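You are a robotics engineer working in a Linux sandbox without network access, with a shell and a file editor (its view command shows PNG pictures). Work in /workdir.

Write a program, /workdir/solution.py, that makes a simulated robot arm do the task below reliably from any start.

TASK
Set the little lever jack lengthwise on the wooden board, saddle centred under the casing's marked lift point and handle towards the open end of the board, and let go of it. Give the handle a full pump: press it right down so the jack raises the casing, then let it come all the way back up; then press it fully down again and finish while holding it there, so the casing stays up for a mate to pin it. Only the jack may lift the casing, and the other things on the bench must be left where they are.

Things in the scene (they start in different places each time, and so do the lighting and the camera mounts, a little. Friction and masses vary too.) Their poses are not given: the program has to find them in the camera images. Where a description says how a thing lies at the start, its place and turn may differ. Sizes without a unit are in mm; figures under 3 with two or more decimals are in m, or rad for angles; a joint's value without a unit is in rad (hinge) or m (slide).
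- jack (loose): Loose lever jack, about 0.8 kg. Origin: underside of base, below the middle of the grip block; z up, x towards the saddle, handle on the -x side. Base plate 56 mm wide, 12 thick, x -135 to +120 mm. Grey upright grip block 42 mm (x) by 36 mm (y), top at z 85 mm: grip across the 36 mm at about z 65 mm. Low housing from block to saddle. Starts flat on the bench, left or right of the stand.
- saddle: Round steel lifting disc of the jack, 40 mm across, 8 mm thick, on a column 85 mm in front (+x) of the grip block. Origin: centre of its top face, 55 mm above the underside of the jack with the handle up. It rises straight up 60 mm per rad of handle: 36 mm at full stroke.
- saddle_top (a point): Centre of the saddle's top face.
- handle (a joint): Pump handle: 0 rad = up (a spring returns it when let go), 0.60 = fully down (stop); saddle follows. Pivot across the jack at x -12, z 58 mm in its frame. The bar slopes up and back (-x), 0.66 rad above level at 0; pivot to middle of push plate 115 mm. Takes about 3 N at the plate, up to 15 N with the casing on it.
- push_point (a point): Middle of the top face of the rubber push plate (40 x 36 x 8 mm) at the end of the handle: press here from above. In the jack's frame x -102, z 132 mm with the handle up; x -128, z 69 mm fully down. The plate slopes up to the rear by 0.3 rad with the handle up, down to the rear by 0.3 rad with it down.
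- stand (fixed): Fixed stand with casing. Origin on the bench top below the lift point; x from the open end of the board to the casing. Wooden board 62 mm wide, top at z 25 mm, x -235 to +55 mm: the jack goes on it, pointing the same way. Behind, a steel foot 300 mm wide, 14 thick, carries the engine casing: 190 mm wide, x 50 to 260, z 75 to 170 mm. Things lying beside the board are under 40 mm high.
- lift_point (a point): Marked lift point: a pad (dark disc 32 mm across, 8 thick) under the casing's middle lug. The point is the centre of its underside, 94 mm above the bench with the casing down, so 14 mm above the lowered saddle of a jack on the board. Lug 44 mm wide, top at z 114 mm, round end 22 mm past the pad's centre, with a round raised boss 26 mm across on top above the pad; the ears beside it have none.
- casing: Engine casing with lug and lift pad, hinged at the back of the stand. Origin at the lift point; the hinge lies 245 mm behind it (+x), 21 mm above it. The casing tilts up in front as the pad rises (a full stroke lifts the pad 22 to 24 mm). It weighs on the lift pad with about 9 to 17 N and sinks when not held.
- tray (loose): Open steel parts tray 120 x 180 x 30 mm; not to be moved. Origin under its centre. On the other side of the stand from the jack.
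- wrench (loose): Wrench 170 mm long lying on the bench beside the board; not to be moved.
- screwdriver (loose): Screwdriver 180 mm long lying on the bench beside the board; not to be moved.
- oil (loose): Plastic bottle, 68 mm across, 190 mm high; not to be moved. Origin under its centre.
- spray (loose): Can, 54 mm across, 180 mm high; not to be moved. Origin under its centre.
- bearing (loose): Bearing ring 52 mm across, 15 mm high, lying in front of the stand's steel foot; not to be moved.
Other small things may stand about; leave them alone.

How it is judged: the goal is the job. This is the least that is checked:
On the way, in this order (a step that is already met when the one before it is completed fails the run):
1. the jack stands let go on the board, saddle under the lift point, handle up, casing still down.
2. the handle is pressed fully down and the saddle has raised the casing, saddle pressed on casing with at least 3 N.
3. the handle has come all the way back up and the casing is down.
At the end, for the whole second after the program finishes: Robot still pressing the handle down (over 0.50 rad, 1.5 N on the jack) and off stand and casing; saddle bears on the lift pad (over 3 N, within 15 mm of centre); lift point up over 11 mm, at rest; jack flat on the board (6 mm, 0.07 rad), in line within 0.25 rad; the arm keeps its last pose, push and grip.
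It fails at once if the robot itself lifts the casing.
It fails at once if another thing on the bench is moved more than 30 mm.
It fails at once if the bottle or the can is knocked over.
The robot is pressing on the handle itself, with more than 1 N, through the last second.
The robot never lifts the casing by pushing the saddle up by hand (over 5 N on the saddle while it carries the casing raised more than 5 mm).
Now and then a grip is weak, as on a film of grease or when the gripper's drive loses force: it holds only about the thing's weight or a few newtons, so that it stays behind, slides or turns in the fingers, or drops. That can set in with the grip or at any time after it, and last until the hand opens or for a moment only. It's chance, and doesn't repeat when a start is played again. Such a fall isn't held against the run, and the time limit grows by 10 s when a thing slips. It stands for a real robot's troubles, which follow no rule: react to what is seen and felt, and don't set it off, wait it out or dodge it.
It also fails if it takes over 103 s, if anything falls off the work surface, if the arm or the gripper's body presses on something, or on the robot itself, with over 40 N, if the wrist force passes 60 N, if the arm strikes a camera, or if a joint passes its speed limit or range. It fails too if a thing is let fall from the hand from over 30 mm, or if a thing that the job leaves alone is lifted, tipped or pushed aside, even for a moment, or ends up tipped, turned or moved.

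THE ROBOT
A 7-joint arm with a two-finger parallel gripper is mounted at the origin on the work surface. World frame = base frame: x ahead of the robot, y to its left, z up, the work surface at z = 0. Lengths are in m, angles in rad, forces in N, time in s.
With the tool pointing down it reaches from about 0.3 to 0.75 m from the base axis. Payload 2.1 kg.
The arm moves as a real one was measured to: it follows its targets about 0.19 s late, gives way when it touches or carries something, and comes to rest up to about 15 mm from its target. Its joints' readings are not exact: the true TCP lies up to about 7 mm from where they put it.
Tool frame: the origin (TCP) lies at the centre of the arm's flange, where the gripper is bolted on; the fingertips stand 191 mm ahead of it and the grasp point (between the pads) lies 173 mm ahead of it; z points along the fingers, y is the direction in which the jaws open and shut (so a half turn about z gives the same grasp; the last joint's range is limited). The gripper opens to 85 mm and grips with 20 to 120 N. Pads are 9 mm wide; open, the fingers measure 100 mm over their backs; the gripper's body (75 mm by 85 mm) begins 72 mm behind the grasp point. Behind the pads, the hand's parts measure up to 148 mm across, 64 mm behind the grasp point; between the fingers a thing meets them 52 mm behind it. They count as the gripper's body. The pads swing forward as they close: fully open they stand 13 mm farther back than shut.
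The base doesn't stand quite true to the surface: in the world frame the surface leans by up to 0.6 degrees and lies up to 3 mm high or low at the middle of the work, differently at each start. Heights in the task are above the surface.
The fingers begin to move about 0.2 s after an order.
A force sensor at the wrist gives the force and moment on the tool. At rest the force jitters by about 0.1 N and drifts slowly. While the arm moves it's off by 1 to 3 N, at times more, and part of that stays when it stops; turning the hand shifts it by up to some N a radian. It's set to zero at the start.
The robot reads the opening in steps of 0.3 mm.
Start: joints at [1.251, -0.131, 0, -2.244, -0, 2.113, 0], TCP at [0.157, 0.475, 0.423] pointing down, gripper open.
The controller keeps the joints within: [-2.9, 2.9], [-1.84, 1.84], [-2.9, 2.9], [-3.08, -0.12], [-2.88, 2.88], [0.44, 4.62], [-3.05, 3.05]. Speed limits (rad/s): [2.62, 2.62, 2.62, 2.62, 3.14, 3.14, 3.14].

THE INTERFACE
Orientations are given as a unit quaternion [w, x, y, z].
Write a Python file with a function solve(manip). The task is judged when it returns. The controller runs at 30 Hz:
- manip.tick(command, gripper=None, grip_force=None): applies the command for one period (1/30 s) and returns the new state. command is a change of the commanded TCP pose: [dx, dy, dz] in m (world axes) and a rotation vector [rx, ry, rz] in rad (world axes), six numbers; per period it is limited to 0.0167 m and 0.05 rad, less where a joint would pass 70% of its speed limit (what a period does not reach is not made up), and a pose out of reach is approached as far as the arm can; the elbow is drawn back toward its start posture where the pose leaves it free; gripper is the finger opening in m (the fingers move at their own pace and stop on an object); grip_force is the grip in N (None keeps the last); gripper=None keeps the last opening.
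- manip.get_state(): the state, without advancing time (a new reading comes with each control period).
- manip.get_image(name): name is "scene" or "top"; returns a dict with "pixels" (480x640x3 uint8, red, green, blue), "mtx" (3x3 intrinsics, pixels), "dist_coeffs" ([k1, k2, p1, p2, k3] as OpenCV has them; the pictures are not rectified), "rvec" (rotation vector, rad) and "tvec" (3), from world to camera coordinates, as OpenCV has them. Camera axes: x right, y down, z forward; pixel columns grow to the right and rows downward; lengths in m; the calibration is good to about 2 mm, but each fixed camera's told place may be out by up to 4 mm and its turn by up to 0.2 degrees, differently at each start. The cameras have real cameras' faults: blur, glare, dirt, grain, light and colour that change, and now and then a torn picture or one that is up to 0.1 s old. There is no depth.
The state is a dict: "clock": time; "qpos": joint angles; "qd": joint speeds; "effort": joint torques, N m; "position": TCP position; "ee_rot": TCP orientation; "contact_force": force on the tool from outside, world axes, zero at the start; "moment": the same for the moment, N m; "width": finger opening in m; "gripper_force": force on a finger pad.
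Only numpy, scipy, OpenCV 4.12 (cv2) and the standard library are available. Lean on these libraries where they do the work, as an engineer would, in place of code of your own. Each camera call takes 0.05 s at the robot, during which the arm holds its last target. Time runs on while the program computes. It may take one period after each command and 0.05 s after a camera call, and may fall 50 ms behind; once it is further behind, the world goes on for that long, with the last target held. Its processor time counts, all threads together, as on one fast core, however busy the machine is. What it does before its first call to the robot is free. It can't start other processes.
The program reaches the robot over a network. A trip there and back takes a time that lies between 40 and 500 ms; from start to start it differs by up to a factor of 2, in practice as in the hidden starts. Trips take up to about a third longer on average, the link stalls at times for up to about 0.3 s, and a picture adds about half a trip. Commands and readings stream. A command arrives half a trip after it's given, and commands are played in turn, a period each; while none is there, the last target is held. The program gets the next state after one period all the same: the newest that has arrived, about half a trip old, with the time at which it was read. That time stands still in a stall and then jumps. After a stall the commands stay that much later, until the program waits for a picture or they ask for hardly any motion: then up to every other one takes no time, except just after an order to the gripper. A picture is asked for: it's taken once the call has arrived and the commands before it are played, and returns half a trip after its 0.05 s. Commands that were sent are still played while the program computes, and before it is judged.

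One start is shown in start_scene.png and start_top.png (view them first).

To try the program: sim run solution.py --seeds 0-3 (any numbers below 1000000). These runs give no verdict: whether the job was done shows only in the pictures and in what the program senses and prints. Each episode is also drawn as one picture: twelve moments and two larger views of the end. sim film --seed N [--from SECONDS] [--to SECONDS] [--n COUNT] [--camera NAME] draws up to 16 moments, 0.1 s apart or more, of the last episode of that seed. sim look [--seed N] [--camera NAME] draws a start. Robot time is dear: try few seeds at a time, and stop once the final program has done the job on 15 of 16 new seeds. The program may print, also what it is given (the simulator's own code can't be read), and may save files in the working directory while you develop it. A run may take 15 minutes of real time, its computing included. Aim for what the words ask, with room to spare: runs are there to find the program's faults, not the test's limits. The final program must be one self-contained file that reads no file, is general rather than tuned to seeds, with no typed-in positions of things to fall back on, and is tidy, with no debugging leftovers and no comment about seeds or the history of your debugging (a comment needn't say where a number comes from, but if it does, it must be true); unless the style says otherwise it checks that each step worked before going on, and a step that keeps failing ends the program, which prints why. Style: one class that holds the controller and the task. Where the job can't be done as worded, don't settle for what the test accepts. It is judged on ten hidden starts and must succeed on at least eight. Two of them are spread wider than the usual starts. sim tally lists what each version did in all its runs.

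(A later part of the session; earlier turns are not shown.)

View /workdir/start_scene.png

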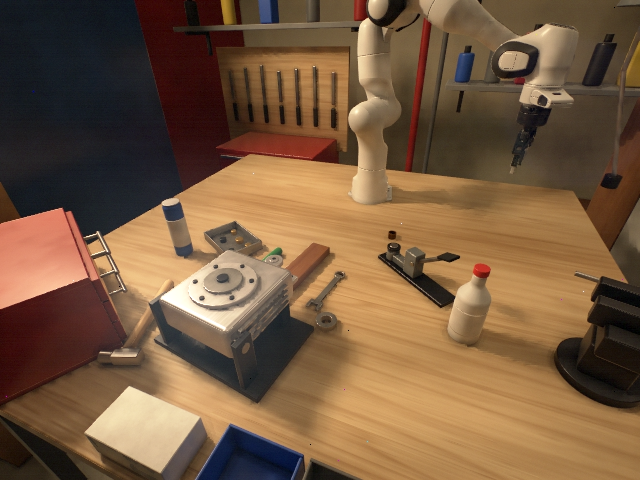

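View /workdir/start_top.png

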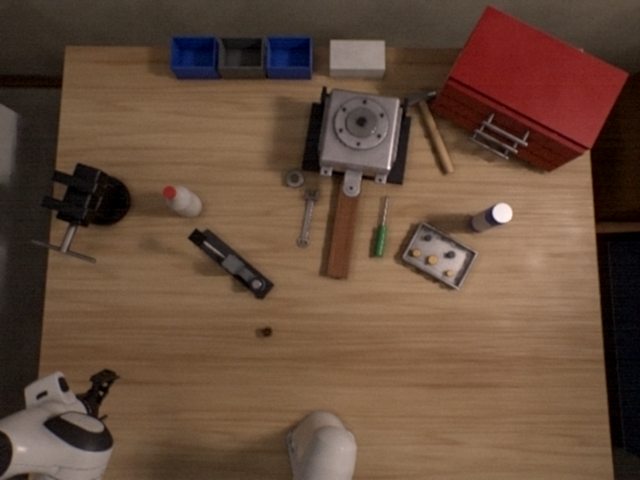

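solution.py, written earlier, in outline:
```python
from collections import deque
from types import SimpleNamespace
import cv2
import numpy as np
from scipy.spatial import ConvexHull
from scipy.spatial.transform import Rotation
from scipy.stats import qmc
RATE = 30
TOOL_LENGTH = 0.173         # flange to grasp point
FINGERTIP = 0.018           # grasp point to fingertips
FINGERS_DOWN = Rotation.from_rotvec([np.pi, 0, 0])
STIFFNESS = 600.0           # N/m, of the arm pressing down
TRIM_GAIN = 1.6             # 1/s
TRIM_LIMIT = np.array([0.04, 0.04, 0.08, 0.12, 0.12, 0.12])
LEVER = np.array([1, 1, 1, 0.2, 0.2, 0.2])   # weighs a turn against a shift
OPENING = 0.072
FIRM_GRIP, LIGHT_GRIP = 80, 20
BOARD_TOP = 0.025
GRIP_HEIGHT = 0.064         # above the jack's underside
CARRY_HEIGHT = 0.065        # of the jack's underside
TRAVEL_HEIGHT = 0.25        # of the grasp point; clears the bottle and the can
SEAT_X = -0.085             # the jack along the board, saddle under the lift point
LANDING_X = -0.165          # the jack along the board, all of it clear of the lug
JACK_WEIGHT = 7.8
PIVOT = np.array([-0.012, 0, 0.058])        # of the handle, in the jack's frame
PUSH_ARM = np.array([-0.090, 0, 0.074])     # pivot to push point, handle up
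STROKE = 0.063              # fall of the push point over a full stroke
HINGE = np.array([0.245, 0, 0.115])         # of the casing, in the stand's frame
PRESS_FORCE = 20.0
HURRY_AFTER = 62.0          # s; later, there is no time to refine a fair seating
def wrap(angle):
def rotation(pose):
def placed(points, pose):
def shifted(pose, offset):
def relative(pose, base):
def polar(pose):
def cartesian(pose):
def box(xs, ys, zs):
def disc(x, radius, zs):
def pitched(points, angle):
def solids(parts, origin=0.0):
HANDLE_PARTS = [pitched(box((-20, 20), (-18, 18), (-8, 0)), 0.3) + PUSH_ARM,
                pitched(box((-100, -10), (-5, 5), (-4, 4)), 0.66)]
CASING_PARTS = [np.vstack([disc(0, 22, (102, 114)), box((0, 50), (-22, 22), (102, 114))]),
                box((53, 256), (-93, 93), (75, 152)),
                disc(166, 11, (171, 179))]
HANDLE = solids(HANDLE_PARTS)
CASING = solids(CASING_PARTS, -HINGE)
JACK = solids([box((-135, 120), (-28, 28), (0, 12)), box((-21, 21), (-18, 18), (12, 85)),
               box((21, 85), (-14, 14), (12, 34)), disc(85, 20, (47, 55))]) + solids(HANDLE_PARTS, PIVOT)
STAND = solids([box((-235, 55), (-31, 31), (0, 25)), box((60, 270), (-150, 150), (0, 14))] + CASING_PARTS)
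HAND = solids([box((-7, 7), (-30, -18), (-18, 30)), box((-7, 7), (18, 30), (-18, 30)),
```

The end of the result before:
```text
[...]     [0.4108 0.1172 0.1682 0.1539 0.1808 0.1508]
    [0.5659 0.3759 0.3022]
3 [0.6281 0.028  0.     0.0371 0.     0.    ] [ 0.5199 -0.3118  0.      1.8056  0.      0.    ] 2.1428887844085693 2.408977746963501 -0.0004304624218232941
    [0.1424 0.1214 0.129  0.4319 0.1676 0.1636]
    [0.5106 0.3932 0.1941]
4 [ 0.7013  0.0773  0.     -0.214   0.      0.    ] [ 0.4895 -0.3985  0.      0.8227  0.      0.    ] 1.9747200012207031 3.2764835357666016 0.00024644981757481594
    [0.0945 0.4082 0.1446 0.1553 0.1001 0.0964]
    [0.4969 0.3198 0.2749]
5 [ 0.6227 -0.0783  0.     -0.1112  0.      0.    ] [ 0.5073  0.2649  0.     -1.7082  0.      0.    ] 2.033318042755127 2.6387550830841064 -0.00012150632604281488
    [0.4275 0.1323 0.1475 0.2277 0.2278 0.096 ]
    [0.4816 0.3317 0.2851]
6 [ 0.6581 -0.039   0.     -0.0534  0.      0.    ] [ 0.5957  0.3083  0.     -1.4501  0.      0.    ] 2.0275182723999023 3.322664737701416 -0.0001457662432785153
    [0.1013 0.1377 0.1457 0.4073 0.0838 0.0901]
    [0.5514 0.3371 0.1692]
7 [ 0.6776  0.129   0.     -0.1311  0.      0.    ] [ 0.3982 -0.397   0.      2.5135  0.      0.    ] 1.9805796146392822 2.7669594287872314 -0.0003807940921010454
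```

```bash
cd /workdir; cat solution.py hook.py > dev.py; time sim run dev.py --seeds 4-7
```

```text
seed 4: ran (97.53 s, 3.96 s of it while the program computed)
  peaks (forces smoothed over 0.04 s; joint_speed as a share of its limit): {'wrist_N': 34.32, 'joint_speed': 0.36}
  printed:
    0.0 find_stand None [ 0.701  0.077  0.    -0.213  0.     0.   ] [ 0.002 -0.008 -0.002  0.01   0.     0.   ]
    0.0 find_jack [ 0.489 -0.399  0.     0.823  0.     0.   ] score 0.51 seat 
    13.5 grip True err [-3.488  3.083  0.081  0.067 -0.062  7.092] F [-0.93   0.95   3.816] q7 -1.53 bias [0. 0.]
    23.3 sight_grip True bias [5.556 5.668] z 0.08933244428240503 (array([ 0.531,  0.108,  0.025, -0.228,  0.044,  0.   ]), np.float32(0.3818052))
    23.3 carry True
    26.8 slide_home None err [-0.331 -0.963  3.589 -1.711  3.372 -0.834] F [-0.509  1.104 -3.976] q7 0.38 bias [5.556 5.668]
    30.9 let_go 
    30.9 find_jack [ 0.622  0.095  0.025 -0.213  0.     0.   ] score 0.484 seat [ 4.215  0.464  0.    -0.207  0.     0.   ]
    Jack seated, saddle off centre by [4.2 0.5] mm.
    Pressed 70 mm with 31 N: casing up 26 mm.
    41.5 press True
    Let up: handle at 0.08 rad, casing up -0 mm.
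    44.7 release True
    Pressed 83 mm with -0 N: casing up -0 mm.
    50.9 press False
    Let up: handle at 0.11 rad, casing up -0 mm.
    Let up: handle at 0.11 rad, casing up -0 mm.
    Let up: handle at 0.11 rad, casing up -0 mm.
    Let up: handle at 0.11 rad, casing up -0 mm.
    57.0 release False
    60.4 let_go 
    60.4 find_jack [ 0.644  0.092  0.025 -0.246  0.     0.   ] score 0.476 seat [ 25.802  -0.395   0.    -32.449   0.      0.   ]
    69.4 grip True err [-1.392 -0.107 -0.229  0.454  3.948  2.314] F [-0.888 -0.09   1.087] q7 0.41 bias [1.919 5.892]
    72.4 slide_home None err [ 1.76   1.29   1.952 -3.001 -0.422  4.608] F [ 1.373 -0.409 -1.729] q7 0.38 bias [1.919 5.892]
    76.5 let_go 
    76.5 find_jack [ 0.615  0.095  0.025 -0.21   0.     0.   ] score 0.482 seat [-2.962 -0.599  0.     3.541  0.     0.   ]
    Jack seated, saddle off centre by [-3.  -0.6] mm.
    Pressed 70 mm with 26 N: casing up 25 mm.
    86.7 press True
    Let up: handle at 0.02 rad, casing up 0 mm.
    89.7 release True
    Pressed 76 mm with 24 N: casing up 26 mm.
    96.2 press True
    r_19864_772 stand score 0.4320117235183716
seed 5: ran (51.98 s, 2.67 s of it while the program computed)
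  peaks (forces smoothed over 0.04 s; joint_speed as a share of its limit): {'wrist_N': 33.93, 'joint_speed': 0.57}
  printed:
    0.0 find_stand None [ 0.623 -0.078  0.    -0.111  0.     0.   ] [-0.001 -0.013 -0.007  0.01   0.     0.   ]
    0.0 find_jack [ 0.508  0.265  0.    -1.705  0.     0.   ] score 0.495 seat 
    12.5 grip True err [-2.219 -0.639 -0.777 -8.003 -4.031 -3.439] F [-2.122 -1.197  3.233] q7 2.16 bias [0. 0.]
    21.6 sight_grip True bias [16.231  1.016] z 0.08815651974679398 (array([ 0.445, -0.059,  0.025, -0.118,  0.017,  0.   ]), np.float32(0.6443343))
    21.6 carry True
    26.6 slide_home None err [-3.    -0.226  2.172  0.776 -0.713 -2.392] F [ 0.92   0.416 -2.788] q7 -0.02 bias [16.231  1.016]
    30.6 let_go 
    30.6 find_jack [ 0.542 -0.069  0.025 -0.12   0.     0.   ] score 0.533 seat [ 4.15  -0.235  0.    -8.793  0.     0.   ]
    Jack seated, saddle off centre by [ 4.1 -0.2] mm.
    Pressed 69 mm with 32 N: casing up 21 mm.
    41.0 press True
    Let up: handle at -0.02 rad, casing up -0 mm.
    44.2 release True
    Pressed 69 mm with 27 N: casing up 26 mm.
    50.6 press True
    r_19701_781 stand score 0.40786105394363403
seed 6: ran (52.58 s, 2.35 s of it while the program computed)
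  peaks (forces smoothed over 0.04 s; joint_speed as a share of its limit): {'wrist_N': 33.38, 'joint_speed': 0.57}
  printed:
    0.0 find_stand None [ 0.658 -0.039  0.    -0.053  0.     0.   ] [ 0.003 -0.    -0.003 -0.001  0.     0.   ]
    0.0 find_jack [ 0.596  0.308  0.    -1.45   0.     0.   ] score 0.484 seat 
    13.0 grip True err [-3.57  -1.116 -0.537  0.201 -2.139 -7.552] F [-0.356 -0.405  2.057] q7 1.91 bias [0. 0.]
    21.6 sight_grip True bias [13.037  4.274] z 0.0906144562957738 (array([ 0.479, -0.035,  0.025, -0.048,  0.023,  0.   ]), np.float32(0.44929665))
    21.6 carry True
    25.3 slide_home None err [-0.048  0.5    3.807 -2.254  3.968 -0.588] F [ 0.16   0.722 -3.773] q7 -0.01 bias [13.037  4.274]
    29.5 let_go 
    29.5 find_jack [ 0.576 -0.034  0.025 -0.048  0.     0.   ] score 0.522 seat [2.664 1.254 0.    5.181 0.    0.   ]
    Jack seated, saddle off centre by [2.7 1.3] mm.
    Pressed 69 mm with 30 N: casing up 26 mm.
    40.6 press True
    Let up: handle at 0.02 rad, casing up -0 mm.
    43.6 release True
    Pressed 75 mm with 28 N: casing up 26 mm.
    51.1 press True
    r_19703_389 stand score 0.42171135544776917
seed 7: ran (74.45 s, 3.12 s of it while the program computed)
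  peaks (forces smoothed over 0.04 s; joint_speed as a share of its limit): {'wrist_N': 30.92, 'joint_speed': 0.32}
  printed:
    0.0 find_stand None [ 0.678  0.129  0.    -0.131  0.     0.   ] [-0.004  0.007 -0.001 -0.009  0.     0.   ]
    0.0 find_jack [ 0.398 -0.396  0.     2.511  0.     0.   ] score 0.552 seat 
    15.6 grip True err [-2.722  2.888  0.263 -2.111 -3.926 -7.614] F [-0.918  1.495  3.585] q7 2.88 bias [0. 0.]
    25.5 sight_grip True bias [11.802  8.274] z 0.09519291123490622 (array([ 0.507,  0.144,  0.025, -0.112, -0.005,  0.   ]), np.float32(0.5861113))
    25.5 carry True
    30.6 slide_home None err [-2.334 -0.444  1.274 -0.839  1.428 -1.16 ] F [ 0.561  0.308 -2.781] q7 0.37 bias [11.802  8.274]
    35.3 let_go 
    35.3 find_jack [ 0.598  0.141  0.025 -0.113  0.     0.   ] score 0.526 seat [ 4.791  3.356  0.    18.063  0.     0.   ]
    45.0 grip True err [-1.09   0.099 -0.479  8.643  1.709  0.023] F [-0.528 -0.955  1.023] q7 0.37 bias [8.    6.619]
    48.0 slide_home None err [ 2.636 -0.963  2.159 -6.842 -2.171 -1.797] F [ 1.081  0.175 -1.292] q7 0.37 bias [8.    6.619]
    52.4 let_go 
    52.4 find_jack [ 0.589  0.142  0.025 -0.129  0.     0.   ] score 0.516 seat [-4.34   0.975  0.     2.688  0.     0.   ]
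    Jack seated, saddle off centre by [-4.3  1. ] mm.
    Pressed 66 mm with 28 N: casing up 25 mm.
    63.3 press True
    Let up: handle at 0.03 rad, casing up -1 mm.
    66.5 release True
    Pressed 69 mm with 23 N: casing up 25 mm.
    73.0 press True
    r_19773_1291 stand score 0.40739619731903076
seed 4 drawn, picture: /workdir/pics/film_14_4.png
seed 5 drawn, picture: /workdir/pics/film_14_5.png
seed 6 drawn, picture: /workdir/pics/film_14_6.png
seed 7 drawn, picture: /workdir/pics/film_14_7.png
4 run

real	6m20.118s
user	0m0.071s
sys	0m0.012s
```

```bash
cd /workdir; cat > tr.py <<'E'
from solution import *
import pickle,sys,glob
np.set_printoptions(precision=1,suppress=True,linewidth=170,floatmode='fixed')
L,SH,EV,S=pickle.load(open(glob.glob('data/r_%s*'%sys.argv[1])[0],'rb'))
a,b,k=float(sys.argv[2]),float(sys.argv[3]),int(sys.argv[4])
R=rotation(S).inv()
for l in [l for l in L if a<=l['clock']<=b][::k]:
    print('%-8s %.2f'%(l['tag'][:8],l['clock']),'g',relative(l['goal'],S)[:3]*1e3,'h',relative(l['hand'],S)[:3]*1e3,'ea',wrap(l['goal']-l['hand'])[3:]*1e3,'tr',R.apply(l['trim'][:3])*1e3,'F',R.apply(l['F']),'w %.1f %.0f'%(l['width']*1e3,l['gripper_force']))
E
python3 tr.py 19864 33 51 6
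```

```bash
cd /workdir; python3 tr.py 19773 0 53 12
```

```text
         33.01 g [-244.5 -322.1  248.0] h [-281.0 -350.1  251.7] ea [-9.8 19.9 -5.9] tr [-8.1 -1.7 -0.5] F [-0.6 -0.7 -0.2] w 56.2 0
         33.22 g [-218.9 -275.7  245.8] h [-268.3 -334.5  250.2] ea [-18.9  22.1  12.8] tr [-4.8 -4.4 -0.9] F [-0.6  0.1 -0.5] w 24.7 0
         33.41 g [-195.0 -213.7  243.2] h [-244.2 -301.0  249.0] ea [-12.2  19.8  19.2] tr [-2.0 -6.9 -1.4] F [ 0.2 -0.3  0.2] w 0.0 0
         33.62 g [-179.7 -143.8  240.4] h [-214.2 -244.5  246.1] ea [-4.6 13.3 18.1] tr [ 0.9 -7.6 -2.0] F [-1.3  1.0 -0.4] w 0.0 0
         33.81 g [-175.0  -77.2  238.0] h [-192.3 -181.1  242.2] ea [ 1.2  7.8 14.2] tr [ 3.1 -7.5 -2.3] F [1.1 1.9 1.1] w 0.0 0
         33.84 g [-177.6  -25.4  236.1] h [-189.4 -169.5  241.5] ea [ 7.5  7.1 13.3] tr [ 3.4 -7.4 -2.3] F [1.2 2.4 0.3] w 0.0 0
         34.22 g [-181.2    2.8  235.1] h [-176.2  -82.5  234.2] ea [3.2 0.6 7.0] tr [ 3.9 -7.6 -1.4] F [ 0.1  2.3 -0.8] w 0.0 0
press    34.41 g [-181.8    6.4  231.0] h [-173.9  -64.3  234.5] ea [10.1  3.2  3.6] tr [ 3.7 -7.3 -0.2] F [-0.1 -2.4 -0.4] w 0.0 0
press    34.61 g [-181.8    6.4  207.5] h [-178.7  -20.1  234.0] ea [ 2.7  4.9 -1.8] tr [ 3.6 -7.2  0.5] F [0.7 0.8 1.1] w 0.0 0
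press    34.81 g [-181.8    6.4  193.0] h [-180.9   -1.7  232.6] ea [ 1.2  3.3 -4.9] tr [ 3.6 -6.1  1.1] F [-0.3  1.9 -0.3] w 0.0 0
press    35.01 g [-181.8    6.4  193.0] h [-179.0   -3.3  223.5] ea [ 6.7 -4.1 -5.4] tr [ 3.1 -3.3  1.2] F [-0.0  0.2  0.9] w 0.0 0
press    35.22 g [-181.8    6.4  193.0] h [-177.2   -2.9  201.2] ea [  9.2 -12.6  -8.6] tr [ 1.7 -0.2  1.0] F [0.1 0.4 0.0] w 0.0 0
press    35.42 g [-181.8    6.4  193.0] h [-178.2   -0.5  192.7] ea [  7.2 -20.0  -7.8] tr [0.4 2.4 1.0] F [ 0.0  0.4 -1.0] w 0.0 0
press    35.61 g [-181.8    6.4  193.0] h [-179.5    3.1  192.8] ea [  5.2 -18.8  -7.8] tr [-0.5  4.0  1.1] F [ 0.2  0.6 -0.1] w 0.0 0
press    35.81 g [-181.8    6.4  193.0] h [-180.7    7.3  192.9] ea [  3.4 -16.4  -8.3] tr [-1.0  4.2  1.2] F [ 0.3  0.7 -0.1] w 0.0 0
press    36.02 g [-181.8    6.4  193.0] h [-181.2   11.0  193.2] ea [  2.4 -12.7  -9.5] tr [-1.3  3.2  1.1] F [ 0.5  0.1 -0.0] w 0.0 0
press    36.22 g [-181.8    6.4  193.0] h [-181.1   13.1  193.5] ea [  2.1  -9.1 -10.3] tr [-1.5  1.3  1.0] F [ 0.1  0.8 -0.1] w 0.0 0
press    36.42 g [-181.8    6.4  193.0] h [-180.5   13.4  193.4] ea [ 1.5 -5.0 -8.3] tr [-1.8 -0.9  0.8] F [0.1 0.7 0.1] w 0.0 0
press    36.61 g [-181.8    6.4  193.0] h [-180.1   12.2  192.5] ea [ 1.0 -2.1 -5.1] tr [-2.3 -3.0  0.9] F [-0.1  0.6  0.1] w 0.0 0
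press    36.82 g [-181.8    6.4  193.0] h [-179.7   10.3  191.4] ea [ 0.6 -0.1 -1.3] tr [-3.0 -4.5  1.2] F [ 0.1  0.6 -0.1] w 0.0 0
press    37.01 g [-181.8    6.4  186.0] h [-179.8    8.2  191.0] ea [0.8 1.1 1.6] tr [-3.6 -5.3  1.2] F [ 0.1  0.1 -0.1] w 0.0 0
press    37.21 g [-181.8    6.4  179.0] h [-180.3    6.4  191.2] ea [1.7 1.9 3.6] tr [-4.2 -5.6  1.2] F [ 0.1  0.1 -0.3] w 0.0 0
press    37.27 g [-181.8    6.4  172.0] h [-180.4    6.0  191.1] ea [1.9 2.5 3.8] tr [-4.4 -5.5  1.2] F [-0.2  0.1 -0.1] w 0.0 0
press    37.61 g [-186.4    6.4  165.0] h [-183.1    4.5  184.2] ea [1.4 5.0 3.6] tr [-4.2 -5.0  1.2] F [-1.3  0.2  2.7] w -0.0 1
press    37.81 g [-189.0    6.4  158.0] h [-185.7    4.4  180.3] ea [-0.5  3.9  4.3] tr [-3.4 -4.4  1.2] F [-1.8  0.3  3.8] w -0.0 1
press    38.02 g [-192.1    6.4  151.0] h [-188.8    4.4  175.1] ea [-2.6  3.9  4.4] tr [-1.6 -3.7  1.2] F [-2.7  0.2  3.7] w -0.0 2
press    38.22 g [-195.7    6.4  144.0] h [-192.9    4.4  168.0] ea [-3.6  4.7  4.0] tr [ 0.2 -3.1  1.2] F [-2.2  0.1  3.4] w -0.0 1
press    38.41 g [-198.5    6.4  137.0] h [-195.2    4.5  163.5] ea [-3.9  6.1  3.3] tr [ 2.1 -2.4  1.2] F [-2.9 -0.5  7.0] w -0.0 5
press    38.62 g [-198.6    6.4  130.0] h [-195.3    4.5  163.2] ea [-3.0  6.8  3.2] tr [ 3.4 -1.8  1.2] F [-4.2 -1.3 11.4] w -0.0 6
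press    38.82 g [-199.6    6.4  123.0] h [-196.8    4.4  160.2] ea [-2.3  8.7  2.3] tr [ 3.7 -1.2  1.2] F [-4.8 -1.3 11.7] w -0.0 6
press    39.01 g [-201.3    6.4  116.0] h [-198.7    4.4  155.8] ea [-2.2  8.4  2.3] tr [ 3.7 -0.6  1.2] F [-5.5 -1.4 12.2] w -0.0 6
press    39.22 g [-203.4    6.4  109.0] h [-201.2    4.5  148.6] ea [-2.5  1.9  4.8] tr [4.2 0.1 1.2] F [-6.5 -1.1 12.7] w -0.0 6
press    39.42 g [-205.5    6.4  102.0] h [-203.6    4.6  140.4] ea [-2.5 -3.4  6.7] tr [5.3 0.6 1.2] F [-6.8 -1.4 12.6] w -0.0 6
press    39.61 g [-207.1    6.4   95.0] h [-205.5    4.6  132.5] ea [-2.3 -6.7  7.6] tr [6.6 1.2 1.2] F [-6.0 -1.6 11.5] w -0.0 6
press    39.81 g [-207.8    6.4   88.0] h [-206.9    4.7  124.4] ea [-1.9 -8.1  7.6] tr [7.7 1.8 1.2] F [-6.6 -1.2 10.7] w -0.0 6
press    40.02 g [-207.8    6.4   81.0] h [-207.8    4.7  116.1] ea [-1.5 -7.9  6.8] tr [8.5 2.3 1.2] F [-6.9 -1.8 12.2] w -0.0 9
press    40.19 g [-207.8    6.4   76.0] h [-207.8    4.8  115.7] ea [-1.0 -7.3  6.7] tr [8.8 2.8 1.2] F [-9.7 -3.3 19.1] w -0.0 11
press    40.42 g [-207.8    6.4   73.5] h [-207.8    4.8  115.0] ea [-0.9 -5.1  5.8] tr [8.8 3.1 1.2] F [-11.1  -4.0  23.2] w 0.0 14
press    40.61 g [-207.8    6.4   73.5] h [-207.8    4.9  114.6] ea [-0.8 -3.3  5.1] tr [8.8 3.6 1.2] F [-13.3  -5.3  28.7] w 0.0 16
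press    41.53 g [-207.8    6.4   73.5] h [-207.9    4.9  114.4] ea [-1.2  1.8  3.3] tr [8.7 4.0 1.2] F [-14.0  -5.7  30.6] w 0.0 17
release  41.74 g [-205.5    6.4   83.5] h [-207.8    4.9  114.5] ea [-1.1  1.9  3.3] tr [8.8 4.5 1.2] F [-14.3  -5.7  30.6] w 0.0 17
release  41.93 g [-205.4    6.4   93.5] h [-207.6    5.2  115.1] ea [-1.1  3.0  2.6] tr [9.4 4.9 1.2] F [-12.9  -4.9  25.7] w 0.0 14
release  42.14 g [-205.2    6.4  103.5] h [-207.4    5.5  115.8] ea [0.1 3.8 1.3] tr [10.1  5.3  1.2] F [-11.8  -4.3  20.2] w -0.0 10
release  42.34 g [-205.1    6.4  113.5] h [-207.2    5.7  116.5] ea [ 1.9  4.4 -0.4] tr [10.7  5.5  1.2] F [-10.3  -3.5  15.1] w -0.0 8
release  42.54 g [-204.9    6.4  123.5] h [-206.5    6.6  117.5] ea [ 3.2  5.8 -2.7] tr [11.3  5.6  1.2] F [-9.6 -2.5 10.6] w -0.0 6
release  42.73 g [-203.4    6.4  133.5] h [-205.2    7.7  123.9] ea [ 3.6  6.3 -3.5] tr [11.6  5.3  1.2] F [-9.2 -2.7 10.7] w -0.0 6
release  42.94 g [-199.1    6.4  143.5] h [-202.6    7.9  136.8] ea [ 5.2  7.8 -3.2] tr [11.4  4.9  1.2] F [-8.9 -2.4 11.6] w -0.0 6
release  43.14 g [-192.4    6.4  153.5] h [-198.3    8.2  150.6] ea [ 8.2 11.3 -4.0] tr [11.2  4.3  1.2] F [-9.5 -1.9 12.7] w 0.0 6
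release  43.33 g [-183.1    6.4  163.5] h [-192.4    8.6  163.1] ea [12.2 13.2 -4.4] tr [11.0  3.7  1.2] F [-8.9 -3.0 12.9] w -0.0 6
release  43.53 g [-181.8    6.4  173.5] h [-180.9    9.5  169.0] ea [15.2 24.8 -9.8] tr [10.6  2.8  1.2] F [-3.1 -0.4  3.6] w -0.0 1
release  43.73 g [-181.8    6.4  183.5] h [-173.9    9.2  174.1] ea [12.6 20.8 -7.2] tr [8.7 1.8 1.2] F [-2.0  0.2  3.0] w -0.0 1
release  43.94 g [-181.8    6.4  193.5] h [-168.7    9.1  182.8] ea [ 9.2 21.2 -6.8] tr [5.3 1.0 1.2] F [ 1.4 -0.3  0.5] w -0.0 1
release  44.13 g [-181.8    6.4  203.5] h [-168.2    8.4  188.1] ea [ 6.0 11.7 -1.9] tr [1.5 0.4 1.2] F [0.9 0.4 0.2] w 0.0 0
release  44.33 g [-181.8    6.4  205.2] h [-170.9    7.0  193.4] ea [ 3.6 -0.9  4.2] tr [-2.3  0.0  1.2] F [-0.4 -0.2 -0.7] w 0.0 0
release  44.54 g [-181.8    6.4  205.2] h [-172.9    6.1  200.6] ea [ 2.0 -2.2  5.0] tr [-5.3  0.0  1.3] F [-0.3 -0.1  0.2] w 0.0 0
press    45.25 g [-181.8    6.4  204.6] h [-175.7    6.4  202.2] ea [-0.7 -3.5  5.1] tr [-7.8  0.1  1.5] F [ 0.1 -0.1 -0.1] w 0.0 0
press    45.45 g [-181.8    6.4  198.4] h [-176.0    6.3  202.1] ea [-0.6 -3.9  5.0] tr [-9.8  0.1  2.4] F [ 0.0 -0.1  0.1] w 0.0 0
press    45.65 g [-181.8    6.4  193.1] h [-179.0    5.7  199.5] ea [-0.6 -9.8  6.6] tr [-11.1   0.3   2.6] F [-0.0 -0.1  0.1] w 0.0 0
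press    45.85 g [-181.8    6.4  193.0] h [-183.9    4.4  194.6] ea [ -1.0 -20.4  10.5] tr [-11.1   0.7   2.6] F [ 0.2 -0.4  0.1] w 0.0 0
press    46.05 g [-181.8    6.4  193.0] h [-186.0    4.1  192.6] ea [ -1.3 -24.0  11.3] tr [-9.9  1.5  2.7] F [-0.2 -0.1  0.1] w 0.0 0
press    46.26 g [-181.8    6.4  193.0] h [-185.1    4.9  192.9] ea [ -1.4 -17.5   7.8] tr [-8.7  2.1  2.8] F [-0.3 -0.3  0.0] w 0.0 0
press    46.46 g [-181.8    6.4  193.0] h [-183.9    5.6  193.2] ea [ -1.5 -10.3   4.2] tr [-7.9  2.5  2.7] F [-0.1 -0.2 -0.1] w 0.0 0
press    46.66 g [-181.8    6.4  191.8] h [-183.1    6.0  193.2] ea [-1.6 -5.1  1.7] tr [-7.4  2.6  2.7] F [-0.0 -0.0 -0.0] w 0.0 0
press    46.86 g [-181.8    6.4  184.8] h [-182.5    6.3  192.9] ea [-1.6 -1.6  0.1] tr [-7.1  2.7  2.7] F [0.2 0.2 0.1] w 0.0 0
press    47.05 g [-181.8    6.4  177.8] h [-183.0    6.1  189.7] ea [-1.6  2.3 -1.7] tr [-6.8  2.7  2.7] F [ 0.4 -0.3 -0.1] w 0.0 0
press    47.25 g [-181.8    6.4  170.8] h [-184.8    5.2  184.6] ea [-1.6  4.4 -2.7] tr [-6.1  3.0  2.7] F [-0.2 -0.6  0.1] w 0.0 0
press    47.46 g [-181.8    6.4  163.8] h [-185.8    4.8  178.9] ea [-1.6  5.1 -3.1] tr [-4.9  3.5  2.7] F [ 0.1 -0.1  0.2] w 0.0 0
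press    47.65 g [-186.9    6.4  156.8] h [-187.3    4.9  174.3] ea [-2.0 -0.1 -1.7] tr [-3.5  4.0  2.7] F [-2.7 -0.8  3.2] w 0.0 2
press    47.85 g [-189.6    6.4  149.8] h [-189.2    5.4  169.9] ea [-3.3 -3.2 -1.2] tr [-1.4  4.4  2.7] F [-1.9 -0.4  3.6] w 0.0 2
press    48.06 g [-193.8    6.4  142.8] h [-192.2    6.1  162.2] ea [-6.4 -3.6 -1.4] tr [0.8 4.6 2.7] F [-2.5 -0.5  3.8] w -0.0 2
press    48.25 g [-197.7    6.4  135.8] h [-193.8    6.6  155.0] ea [-8.3 -2.9 -1.9] tr [2.8 4.6 2.7] F [-2.8 -0.3  3.6] w -0.0 2
press    48.46 g [-200.0    6.4  128.8] h [-194.9    7.0  150.2] ea [-9.8  0.0 -3.3] tr [4.2 4.4 2.7] F [-2.8 -0.6  6.4] w -0.0 2
press    48.66 g [-201.2    6.4  121.8] h [-195.8    7.2  146.3] ea [-11.0   3.9  -5.1] tr [5.1 4.2 2.7] F [-3.2 -0.3  6.1] w -0.0 2
press    48.85 g [-204.6    6.4  114.8] h [-195.2    7.7  134.5] ea [-11.1   6.2  -6.3] tr [4.6 3.8 2.7] F [ 0.7 -0.7  0.5] w 0.0 0
press    49.06 g [-207.3    6.4  107.8] h [-196.2    7.2  121.1] ea [-8.1 -0.1 -3.5] tr [3.2 3.5 2.7] F [ 0.8 -0.2 -0.1] w 0.0 0
press    49.25 g [-207.8    6.4  100.8] h [-199.0    6.3  114.4] ea [-3.9 -2.2 -2.5] tr [1.7 3.4 2.7] F [-0.2 -0.1 -0.0] w 0.0 0
press    49.46 g [-207.8    6.4   93.8] h [-202.1    6.2  108.3] ea [-0.9 -1.7 -2.7] tr [0.3 3.5 2.7] F [-0.1 -0.1  0.6] w 0.0 0
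press    49.65 g [-207.8    6.4   86.8] h [-204.0    6.3  101.9] ea [ 0.8 -1.2 -3.0] tr [-1.1  3.5  2.7] F [ 0.8 -0.2 -0.5] w 0.0 0
press    49.86 g [-207.8    6.4   79.8] h [-205.5    6.5   94.5] ea [ 1.8 -1.2 -3.1] tr [-2.0  3.5  2.7] F [-0.0  0.1 -0.0] w 0.0 0
press    50.06 g [-207.8    6.4   77.5] h [-206.8    6.7   87.4] ea [ 2.1 -1.3 -3.1] tr [-2.5  3.4  2.7] F [-0.1 -0.6  0.1] w 0.0 0
press    50.25 g [-207.8    6.4   77.5] h [-207.8    6.8   82.2] ea [ 2.1 -2.8 -2.4] tr [-2.6  3.3  2.7] F [ 0.0 -0.5 -0.3] w 0.0 0
release  50.97 g [-207.8    6.4   82.5] h [-208.0    7.2   81.6] ea [ 1.9 -2.9 -2.4] tr [-2.6  3.1  2.7] F [ 0.1 -0.1 -0.2] w 0.0 0
```

```text
grip     4.02 g [-560.9  274.9  250.4] h [-561.0  274.9  250.4] ea [-0.4  0.0  0.0] tr [-0.0 -0.0 -0.0] F [-0.0  0.1 -0.0] w 85.3 0
grip     4.41 g [-546.0  272.7  250.4] h [-559.7  274.6  250.4] ea [-71.8   0.0  -0.3] tr [-0.0  0.0 -0.0] F [-0.2  0.0 -0.2] w 72.0 0
grip     4.81 g [-506.4  264.7  250.4] h [-537.8  269.8  250.4] ea [-168.6   -0.1   -2.8] tr [-0.5  0.5 -0.0] F [-0.5  0.5  0.2] w 72.0 0
grip     5.21 g [-445.5  245.7  250.4] h [-493.6  258.0  250.5] ea [-247.7   -0.9   -7.3] tr [-0.7  2.3 -0.0] F [ 0.5 -0.8 -0.4] w 72.0 0
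grip     5.62 g [-369.3  208.9  250.3] h [-427.1  237.1  250.2] ea [-308.6   -2.4  -10.5] tr [-0.4  3.7 -0.1] F [-0.3  0.4 -0.2] w 72.0 0
grip     6.01 g [-287.3  149.0  250.3] h [-348.5  197.8  249.5] ea [-374.3   -1.3   -6.9] tr [-0.7  3.6  0.3] F [-0.8 -0.8 -0.3] w 72.0 0
grip     6.42 g [-211.3   64.2  250.2] h [-263.6  130.6  249.0] ea [-401.7   -0.9   -7.0] tr [-1.7  2.5  1.0] F [-0.1 -0.4  0.5] w 72.0 0
grip     6.81 g [-152.7  -41.2  250.2] h [-192.8   39.5  249.2] ea [-429.8   -3.6   -1.4] tr [-3.4  2.2  1.8] F [-0.6 -2.2  0.2] w 72.0 0
grip     7.22 g [-119.3 -157.9  250.2] h [-140.9  -74.5  249.8] ea [-414.7   -0.4    3.9] tr [-4.0  3.2  2.2] F [-0.6 -0.7  0.4] w 72.0 0
grip     7.61 g [-112.6 -273.6  250.1] h [-116.6 -190.9  250.1] ea [-400.0    5.2    1.0] tr [-3.6  5.5  2.3] F [-1.2 -0.6  0.3] w 72.0 0
grip     8.02 g [-127.6 -376.6  250.1] h [-118.0 -304.7  250.2] ea [-343.5    3.3   -2.4] tr [-2.1  8.5  2.3] F [-1.1 -0.6  1.1] w 72.0 0
grip     8.41 g [-154.8 -459.0  250.0] h [-136.9 -396.8  250.3] ea [-289.7   -3.5    1.5] tr [0.2 8.6 2.2] F [-1.2  0.0 -1.7] w 72.0 0
grip     8.82 g [-183.0 -516.7  250.0] h [-164.3 -473.0  250.3] ea [-203.0   -6.4    3.8] tr [1.8 6.6 2.0] F [-0.8 -0.8 -0.2] w 72.0 0
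grip     9.22 g [-202.8 -549.3  250.0] h [-188.9 -524.4  250.0] ea [-114.8   -7.6    3.7] tr [2.8 5.4 2.0] F [ 0.6 -0.1 -1.3] w 72.0 0
grip     9.61 g [-208.4 -557.6  250.0] h [-203.0 -549.5  249.7] ea [-29.9  -5.0   2.9] tr [2.6 4.5 2.1] F [-0.7  0.5 -0.0] w 72.0 0
grip     10.02 g [-208.4 -557.6  240.0] h [-205.1 -553.6  249.8] ea [-8.3 -1.0  1.3] tr [1.7 3.5 2.3] F [0.2 0.3 0.3] w 72.0 0
grip     10.41 g [-208.4 -557.6  162.9] h [-206.5 -552.3  231.5] ea [ 4.1 18.9  3.8] tr [-0.1  0.7  2.4] F [-0.6  0.1  1.3] w 72.0 0
grip     10.82 g [-208.4 -557.6  119.0] h [-209.4 -555.6  145.7] ea [15.2 21.8 -1.6] tr [-0.8 -1.8  2.4] F [-1.2  0.7  0.2] w 72.0 0
grip     11.21 g [-208.4 -557.6  119.0] h [-210.0 -559.5  119.0] ea [ 7.5 17.9 -7.0] tr [ 0.5 -1.7  2.6] F [-0.1  0.5 -0.1] w 72.0 0
grip     11.37 g [-208.4 -557.6  119.0] h [-208.9 -560.8  118.9] ea [ 4.8 12.1 -6.2] tr [ 0.7 -1.0  2.6] F [0.1 0.2 0.3] w 72.0 0
grip     12.02 g [-208.4 -557.6  108.2] h [-206.1 -560.9  118.0] ea [ 0.9  4.2 -2.0] tr [-0.3  1.1  3.0] F [0.2 0.3 0.2] w 72.0 0
grip     12.41 g [-208.4 -557.6   69.7] h [-205.6 -560.0  115.6] ea [ 0.7 -0.3  2.0] tr [-2.1  2.9  3.1] F [0.2 0.1 0.4] w 72.0 0
grip     12.81 g [-208.4 -557.6   64.0] h [-209.7 -553.6   87.7] ea [-2.0 -9.9  9.7] tr [-2.6  2.2  2.1] F [-0.2  0.4  0.6] w 72.0 0
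grip     13.21 g [-208.4 -557.6   64.0] h [-212.0 -552.3   66.0] ea [-2.2 -2.9  8.3] tr [-0.7 -1.0  0.3] F [-0.0  0.2  0.1] w 72.0 0
grip     13.61 g [-208.4 -557.6   64.0] h [-212.0 -552.1   64.9] ea [ 0.6 -3.1 14.8] tr [ 1.6 -4.5 -0.5] F [0.2 0.1 0.1] w 72.0 0
grip     14.02 g [-208.4 -557.6   64.0] h [-209.3 -553.9   65.3] ea [ 0.9 -6.9 17.9] tr [ 3.1 -7.6 -1.3] F [ 0.0  0.3 -0.0] w 72.0 0
grip     14.42 g [-208.4 -557.6   64.0] h [-207.2 -557.8   64.3] ea [-9.6 -7.0  9.3] tr [ 2.9 -8.7 -1.8] F [0.1 0.3 0.0] w 72.0 0
grip     14.81 g [-208.4 -557.6   64.0] h [-206.4 -560.2   63.3] ea [-11.2  -4.6  -1.6] tr [ 1.7 -7.7 -1.8] F [-0.0 -0.0  0.2] w 72.0 0
grip     15.21 g [-208.4 -557.6   64.0] h [-206.7 -560.7   62.9] ea [-5.1 -2.7 -7.1] tr [ 0.6 -5.8 -1.8] F [ 0.2 -0.0  0.0] w 59.8 0
grip     15.61 g [-208.4 -557.6   64.0] h [-205.4 -560.1   63.7] ea [-2.1 -3.9 -7.6] tr [-1.0 -4.2 -1.8] F [-1.1  1.4  3.6] w 33.9 84
carry    16.01 g [-208.4 -557.6   96.5] h [-205.3 -560.2   63.8] ea [-2.0 -4.0 -7.6] tr [-3.0 -2.6 11.4] F [-1.0  1.3  3.2] w 33.9 84
carry    16.41 g [-208.4 -557.6  129.0] h [-208.7 -557.7   71.1] ea [ 3.1 11.8 -8.3] tr [-4.3 -1.5 12.4] F [-0.2 -0.1 -9.4] w 33.9 83
carry    16.81 g [-208.4 -553.4  129.0] h [-208.8 -558.2  117.8] ea [10.4  8.1  2.4] tr [-4.0 -1.4 15.8] F [ 0.8  0.3 -7.0] w 33.9 82
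carry    17.22 g [-213.2 -484.0  129.0] h [-208.5 -558.2  124.6] ea [110.9   3.6   4.3] tr [-3.9 -1.0 18.7] F [ 0.2 -0.3 -7.6] w 33.9 82
carry    17.61 g [-216.9 -456.9  129.0] h [-209.5 -508.5  124.7] ea [81.4 27.5  0.2] tr [-3.9 -1.1 21.7] F [ 0.2 -0.6 -8.8] w 33.9 82
carry    18.02 g [-207.0 -439.1  129.0] h [-219.6 -453.8  131.7] ea [162.5  31.4   7.2] tr [-4.4 -1.5 22.2] F [ 0.4  1.3 -7.2] w 33.9 82
carry    18.42 g [-188.5 -400.6  129.0] h [-213.8 -442.3  133.4] ea [386.9   8.8   4.6] tr [-2.4 -3.9 19.4] F [-0.5 -0.2 -7.7] w 33.9 82
carry    18.81 g [-168.0 -343.3  129.0] h [-198.2 -412.6  131.8] ea [557.1  -6.7   2.3] tr [-0.4 -5.9 17.2] F [-0.1 -0.4 -7.7] w 33.9 82
carry    19.21 g [-152.9 -272.2  129.0] h [-179.5 -363.6  131.8] ea [664.6 -13.4   3.7] tr [ 2.5 -5.7 15.4] F [ 1.9 -1.0 -8.4] w 33.9 83
carry    19.61 g [-148.1 -195.4  129.0] h [-163.5 -295.3  131.0] ea [720.4 -22.9   4.3] tr [ 6.8 -4.5 13.7] F [-0.2 -0.1 -8.1] w 33.9 83
carry    20.01 g [-154.4 -122.4  129.0] h [-149.8 -217.5  128.7] ea [700.3 -27.6  -4.8] tr [ 9.6 -4.4 13.3] F [-0.2 -0.7 -7.8] w 33.9 83
carry    20.41 g [-167.8  -62.1  129.0] h [-148.1 -140.5  127.1] ea [619.5 -30.2 -18.2] tr [ 8.7 -6.3 14.1] F [-0.3  0.3 -7.8] w 33.9 83
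carry    20.80 g [-181.6  -20.6  129.0] h [-159.5  -78.1  127.3] ea [470.9 -15.3 -20.6] tr [ 6.4 -8.7 15.3] F [ 1.0 -0.6 -7.5] w 33.9 83
carry    21.21 g [-189.4   -1.3  129.0] h [-174.1  -33.4  127.4] ea [255.4   0.4 -11.5] tr [ 4.6 -9.6 16.3] F [ 1.3  0.1 -8.1] w 33.9 83
carry    21.61 g [-190.0   -0.0  129.0] h [-183.8   -9.7  127.5] ea [65.8  6.8 -2.6] tr [ 2.8 -8.9 17.3] F [ 0.6 -0.4 -8.2] w 33.9 83
carry    22.01 g [-190.0   -0.0  129.0] h [-186.6   -5.2  127.1] ea [26.9  6.2  2.5] tr [ 0.6 -6.2 18.4] F [ 0.6 -0.5 -7.7] w 33.9 83
carry    22.41 g [-182.7    0.1  121.4] h [-188.6   -4.2  126.5] ea [13.0  2.8  6.6] tr [-1.0 -2.9 19.8] F [ 0.8 -0.8 -7.5] w 33.9 82
carry    22.81 g [-165.5    0.0  103.5] h [-189.7   -2.8  126.3] ea [-3.3  2.0  9.1] tr [-0.4 -1.0 20.6] F [ 0.8 -0.3 -7.7] w 33.9 82
carry    23.22 g [-165.0    0.0  103.0] h [-179.6   -5.1  115.0] ea [ -6.9 -12.3  10.6] tr [ 3.1  1.8 18.4] F [ 0.4 -0.3 -7.6] w 33.9 82
carry    23.61 g [-165.0    0.0  103.0] h [-172.9   -2.9  108.8] ea [ -7.8 -17.6  11.3] tr [ 9.1  4.5 14.4] F [ 0.5 -0.6 -7.6] w 33.9 82
carry    24.01 g [-165.0    0.0  103.0] h [-167.4   -0.7  106.1] ea [-7.8 -7.6  7.7] tr [12.3  5.5 10.4] F [ 0.6 -0.7 -7.9] w 33.9 82
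carry    24.41 g [-165.0    0.0  103.0] h [-162.7    0.2  101.7] ea [-6.0  2.4  4.0] tr [12.1  5.6  6.6] F [ 0.6 -0.8 -7.3] w 33.9 82
carry    24.82 g [-165.0    0.0  103.0] h [-161.0    0.0   97.7] ea [-4.9  6.3  3.5] tr [9.9 5.5 2.7] F [ 0.4 -0.8 -7.4] w 33.9 82
carry    25.22 g [-165.0    0.0  103.0] h [-160.4    0.0   95.6] ea [-5.1  7.9  4.2] tr [ 7.1  5.5 -0.9] F [ 0.4 -0.8 -6.6] w 33.9 83
slide_ho 26.40 g [-164.3    0.1   95.2] h [-160.2    1.3   94.9] ea [ 3.1  8.0 -1.1] tr [4.1 5.2 5.1] F [ 0.3 -1.1 -4.7] w 33.9 83
slide_ho 26.80 g [-149.3    2.0   95.5] h [-160.2    1.3   94.8] ea [ 4.7  7.5 -1.7] tr [2.0 4.5 4.5] F [ 0.1 -0.7 -4.1] w 33.9 83
slide_ho 27.20 g [-120.7    5.0   96.2] h [-146.8    2.2   94.5] ea [ 4.8 15.8 -6.1] tr [2.0 4.3 4.1] F [-0.5 -1.8 -4.2] w 33.9 83
slide_ho 27.61 g [-91.2   7.3  96.8] h [-115.7    6.4   94.8] ea [ 1.9 17.2 -7.1] tr [2.4 4.1 4.1] F [-0.5 -0.7 -3.9] w 33.9 83
slide_ho 28.00 g [-74.4   8.2  97.2] h [-86.7   9.3  95.2] ea [-0.2 11.9 -1.5] tr [2.5 3.4 4.1] F [ 0.3 -1.0 -3.9] w 33.9 83
slide_ho 28.40 g [-73.2   8.3  97.2] h [-72.7  10.7  95.5] ea [-1.1  8.7 -0.3] tr [2.4 1.9 4.8] F [-0.0 -0.6 -3.0] w 33.9 83
slide_ho 28.80 g [-73.2   8.3  97.2] h [-71.1  10.6  96.0] ea [-1.9  3.9 -0.8] tr [1.3 0.4 5.5] F [-0.1 -0.3 -3.5] w 33.9 83
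slide_ho 29.21 g [-73.2   8.3  97.2] h [-71.0  10.3  96.0] ea [-2.6  2.6 -2.0] tr [-0.1 -1.0  5.8] F [ 0.4  0.2 -3.7] w 33.9 83
slide_ho 29.60 g [-73.2   8.3  97.2] h [-70.9   9.7  96.0] ea [-1.7  2.2 -1.9] tr [-1.5 -2.1  6.2] F [ 0.5  0.2 -3.3] w 33.9 83
slide_ho 30.00 g [-73.2   8.3  97.2] h [-70.9   9.3  96.0] ea [-1.2  1.8 -1.5] tr [-3.0 -2.8  6.9] F [ 0.4  0.3 -3.1] w 33.9 83
slide_ho 30.40 g [-73.2   8.3  97.2] h [-70.9   9.1  95.9] ea [-0.9  1.6 -1.3] tr [-4.5 -3.4  7.7] F [ 0.4  0.3 -2.8] w 33.9 83
let_go   30.80 g [-73.2   8.3  97.2] h [-71.0   9.0  95.9] ea [-0.8  1.3 -1.1] tr [-5.9 -3.9  5.9] F [ 0.5  0.4 -2.7] w 33.9 83
let_go   31.20 g [-73.2   8.3  97.2] h [-71.0   8.9  95.9] ea [-0.8  1.3 -1.0] tr [-7.3 -4.3  0.3] F [ 0.5  0.4 -2.7] w 33.9 83
let_go   31.61 g [-73.2   8.3  97.2] h [-71.3   8.7  95.6] ea [-0.6  0.5 -0.7] tr [-8.7 -4.7 -5.0] F [ 0.9  0.4 -1.8] w 33.9 83
let_go   32.00 g [-73.2   8.3  95.4] h [-71.7   8.5  95.2] ea [-0.6 -0.3 -0.4] tr [-9.8 -4.9 -5.1] F [ 1.2  0.5 -0.2] w 33.9 83
let_go   32.40 g [-73.2   8.3  95.4] h [-76.0   4.9  90.7] ea [  1.9 -10.3   4.7] tr [-9.8 -4.2 -5.1] F [ 0.3 -0.9  0.2] w 68.7 0
let_go   32.79 g [-73.2   8.3 145.8] h [-76.7   4.6  90.2] ea [  2.0 -11.5   5.2] tr [-7.5 -1.9 -1.8] F [ 0.5 -0.7  0.1] w 72.0 0
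let_go   33.21 g [-73.2   8.3 231.3] h [-72.1   5.9 149.3] ea [ 2.3 -6.0  4.6] tr [-6.7  0.0 -1.4] F [ 0.2 -1.1 -0.4] w 72.0 0
let_go   33.61 g [-74.1  -3.9 250.0] h [-72.1   5.6 237.4] ea [0.9 8.3 0.3] tr [-7.7  1.6 -1.8] F [ 1.5 -1.1  1.2] w 72.0 0
let_go   34.00 g [ -95.2 -114.4  250.0] h [-71.8  -8.7 245.1] ea [-19.9   4.3   4.4] tr [-8.4  2.0 -0.3] F [-0.2  1.0 -0.7] w 72.0 0
let_go   34.41 g [-163.6 -256.5  250.0] h [ -92.9 -142.7  245.5] ea [-24.3 -30.5  17.6] tr [-13.3   3.3   3.8] F [ 1.2 -0.6 -0.7] w 72.0 0
let_go   34.80 g [-239.4 -339.0  250.0] h [-173.9 -278.3  253.4] ea [ -9.1 -43.2 -16.6] tr [-18.2   5.3   3.7] F [ 1.6 -0.8  0.7] w 72.0 0
let_go   35.20 g [-257.7 -353.4  250.0] h [-255.5 -342.6  254.0] ea [  0.0 -15.6 -27.1] tr [-17.5   4.6   1.0] F [ 0.0 -2.0  0.4] w 72.0 0
grip     37.58 g [-229.5 -330.7  250.0] h [-269.7 -345.6  251.5] ea [  1.7  18.8 -13.9] tr [-10.0  -0.2   0.1] F [ 0.2 -1.2 -0.2] w 72.0 0
grip     37.98 g [-149.2 -235.5  250.0] h [-230.3 -316.3  254.4] ea [ 1.7 29.8 16.6] tr [-4.6 -6.2 -1.6] F [-0.5 -2.1  1.8] w 72.0 0
grip     38.38 g [-87.9 -90.5 250.0] h [-139.1 -208.9  252.5] ea [17.5 31.5 15.9] tr [-0.8 -9.9 -4.5] F [ 1.5 -0.3  1.5] w 72.0 0
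grip     38.79 g [-72.5   4.0 250.0] h [-84.5 -64.3 245.2] ea [14.5 12.8 -5.7] tr [  0.1 -12.4  -3.2] F [ 2.4 -0.3  0.9] w 72.0 0
grip     39.18 g [-72.2   8.4 250.0] h [-72.5  -2.5 245.3] ea [  7.8  -8.2 -16.4] tr [  1.1 -12.7   0.0] F [1.0 0.9 0.6] w 72.0 0
grip     39.58 g [-72.2   8.4 250.0] h [-68.8  -4.2 248.7] ea [ 12.5  -9.3 -14.1] tr [-0.6 -8.1  1.8] F [ 0.5 -0.9  0.1] w 72.0 0
grip     39.99 g [-72.2   8.4 245.6] h [-71.3   4.5 249.5] ea [  3.3  -6.9 -11.7] tr [-2.1 -2.7  2.3] F [-0.1  0.2  0.1] w 72.0 0
grip     40.38 g [-72.2   8.4 172.6] h [-74.5   8.2 239.6] ea [  1.1 -17.5  -1.6] tr [-1.7 -2.1  2.5] F [ 0.3 -0.6  1.2] w 72.0 0
grip     40.78 g [-72.2   8.4 144.0] h [-73.8   8.0 157.8] ea [  2.1 -22.7   6.5] tr [-0.7 -1.9  2.4] F [-0.4  0.1 -1.2] w 72.0 0
grip     41.19 g [-72.2   8.4 144.0] h [-71.0   8.9 143.2] ea [  1.2 -12.6   5.9] tr [-0.2 -1.8  3.0] F [ 0.2  0.2 -0.1] w 72.0 0
grip     41.58 g [-72.2   8.4 120.1] h [-68.1   9.5 142.8] ea [1.1 0.2 4.4] tr [-2.2 -2.4  3.1] F [-0.1  0.5  0.0] w 72.0 0
grip     41.98 g [-72.2   8.4  89.2] h [-74.3   6.8 116.8] ea [0.9 7.4 2.7] tr [-2.9 -2.1  3.2] F [-0.3  0.4 -0.5] w 72.0 0
grip     42.39 g [-72.2   8.4  89.0] h [-76.5   5.8  91.8] ea [ 0.9 -0.0  5.3] tr [-0.5 -0.6  3.3] F [-0.0  0.2 -0.6] w 72.0 0
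grip     42.78 g [-72.2   8.4  89.0] h [-75.8   6.0  92.4] ea [0.5 2.1 6.1] tr [2.1 1.0 1.8] F [-0.1  0.6 -0.2] w 72.0 0
grip     43.19 g [-72.2   8.4  89.0] h [-74.2   6.4  92.7] ea [0.4 4.4 6.4] tr [ 3.8  2.4 -0.6] F [0.1 0.4 0.0] w 72.0 0
grip     43.36 g [-72.2   8.4  89.0] h [-73.5   6.6  91.6] ea [0.4 3.9 6.7] tr [ 4.3  3.0 -1.6] F [-0.1  0.3 -0.2] w 72.0 0
grip     43.99 g [-72.2   8.4  89.0] h [-71.8   7.2  89.4] ea [0.5 3.1 7.4] tr [ 4.3  3.9 -2.0] F [ 0.0  0.5 -0.3] w 72.0 0
grip     44.39 g [-72.2   8.4  89.0] h [-71.7   7.5  89.1] ea [1.5 2.7 6.7] tr [ 4.0  4.7 -2.0] F [ 0.1 -0.2  0.3] w 72.0 0
grip     44.79 g [-72.2   8.4  89.0] h [-71.9   8.3  88.9] ea [5.7 1.1 2.8] tr [ 3.7  5.0 -2.0] F [-0.0 -1.4  1.3] w 37.3 4
slide_ho 45.18 g [-73.4   8.0  90.0] h [-71.1   8.5  89.5] ea [ 4.1  1.4 -0.7] tr [ 3.1  5.0 -2.5] F [-0.4 -1.0  0.6] w 34.5 81
slide_ho 45.59 g [-77.0   6.6  91.5] h [-71.1   8.4  89.4] ea [-9.8  0.9 -1.9] tr [ 2.3  5.0 -2.5] F [-0.8 -1.3  0.7] w 34.5 81
slide_ho 45.98 g [-77.0   6.6  91.5] h [-71.1   8.4  89.4] ea [-8.5  0.8 -2.2] tr [ 0.3  4.5 -1.9] F [-0.2 -1.1  0.4] w 34.5 81
slide_ho 46.38 g [-77.0   6.6  91.5] h [-71.1   8.4  89.4] ea [-8.8  1.0 -1.5] tr [-3.4  3.3 -0.6] F [-0.2 -1.3  1.1] w 34.5 81
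slide_ho 46.78 g [-77.0   6.6  91.5] h [-71.2   8.5  89.4] ea [-8.8  1.1 -0.9] tr [-7.2  2.2  0.7] F [ 0.6 -1.1  1.3] w 34.5 81
slide_ho 47.18 g [-77.0   6.6  91.5] h [-72.5   8.5  89.4] ea [-7.1  0.7 -2.2] tr [-10.6   1.0   2.1] F [ 1.5 -0.3  0.3] w 34.5 81
slide_ho 47.58 g [-77.0   6.6  91.5] h [-76.5   8.2  89.3] ea [-7.4 -0.7 -2.3] tr [-12.1  -0.2   3.4] F [ 1.8 -0.0 -0.7] w 34.5 81
slide_ho 47.98 g [-77.0   6.6  91.5] h [-79.5   7.3  89.3] ea [-7.1 -2.0 -1.9] tr [-11.3  -0.8   4.8] F [ 1.1  0.3 -1.2] w 34.5 81
let_go   48.38 g [-77.0   6.6  91.5] h [-80.5   6.9  89.4] ea [-4.4 -2.6 -1.0] tr [-9.2 -1.1  0.7] F [ 0.9  0.6 -2.1] w 34.5 81
let_go   48.78 g [-77.0   6.6  89.3] h [-80.5   6.9  89.3] ea [-3.1 -2.6 -0.6] tr [-6.9 -1.2 -1.2] F [ 0.2  0.7 -0.8] w 34.5 81
let_go   49.18 g [-77.0   6.6  89.3] h [-80.5   6.8  89.3] ea [-2.0 -2.4 -0.5] tr [-4.7 -1.4 -1.2] F [-0.8  0.6  1.1] w 34.5 81
let_go   49.58 g [-77.0   6.6  90.9] h [-80.2   3.4  88.3] ea [ 5.6 -3.4  2.1] tr [-2.4 -0.5 -1.1] F [-0.1 -0.3  0.3] w 72.0 0
let_go   49.99 g [-77.0   6.6 154.0] h [-79.7   3.3  88.4] ea [ 6.8 -1.8  1.7] tr [-0.5  1.7 -0.4] F [ 0.3 -0.1  0.2] w 72.0 0
let_go   50.38 g [-77.0   6.6 236.5] h [-71.4   6.7 114.9] ea [ 6.2 19.5 -5.9] tr [-1.0  2.9  0.4] F [ 0.3  0.7 -0.8] w 72.0 0
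let_go   50.78 g [-78.4 -11.3 250.0] h [-69.5   8.4 214.2] ea [ 0.8 25.7 -5.4] tr [-6.0  1.9  0.6] F [0.7 0.9 0.5] w 72.0 0
let_go   51.18 g [-103.5 -131.4  250.0] h [-73.7   4.9 249.3] ea [-23.1  18.4  -0.8] tr [-9.2  1.3  0.3] F [0.2 0.1 0.5] w 72.0 0
let_go   51.58 g [-176.4 -271.2  250.0] h [-80.8 -87.0 244.2] ea [-29.4 -11.8  20.7] tr [-13.4   1.4   2.9] F [-1.2  0.5 -0.1] w 72.0 0
let_go   51.99 g [-246.6 -344.0  250.0] h [-146.9 -244.2  249.6] ea [-12.1 -49.4   3.3] tr [-20.1   3.3   5.0] F [ 0.5 -0.5  2.6] w 72.0 0
let_go   52.38 g [-257.3 -352.3  250.0] h [-237.2 -333.9  254.4] ea [  2.3 -46.2 -18.6] tr [-22.0   4.7   3.4] F [-0.2 -1.9  0.5] w 72.0 0
```

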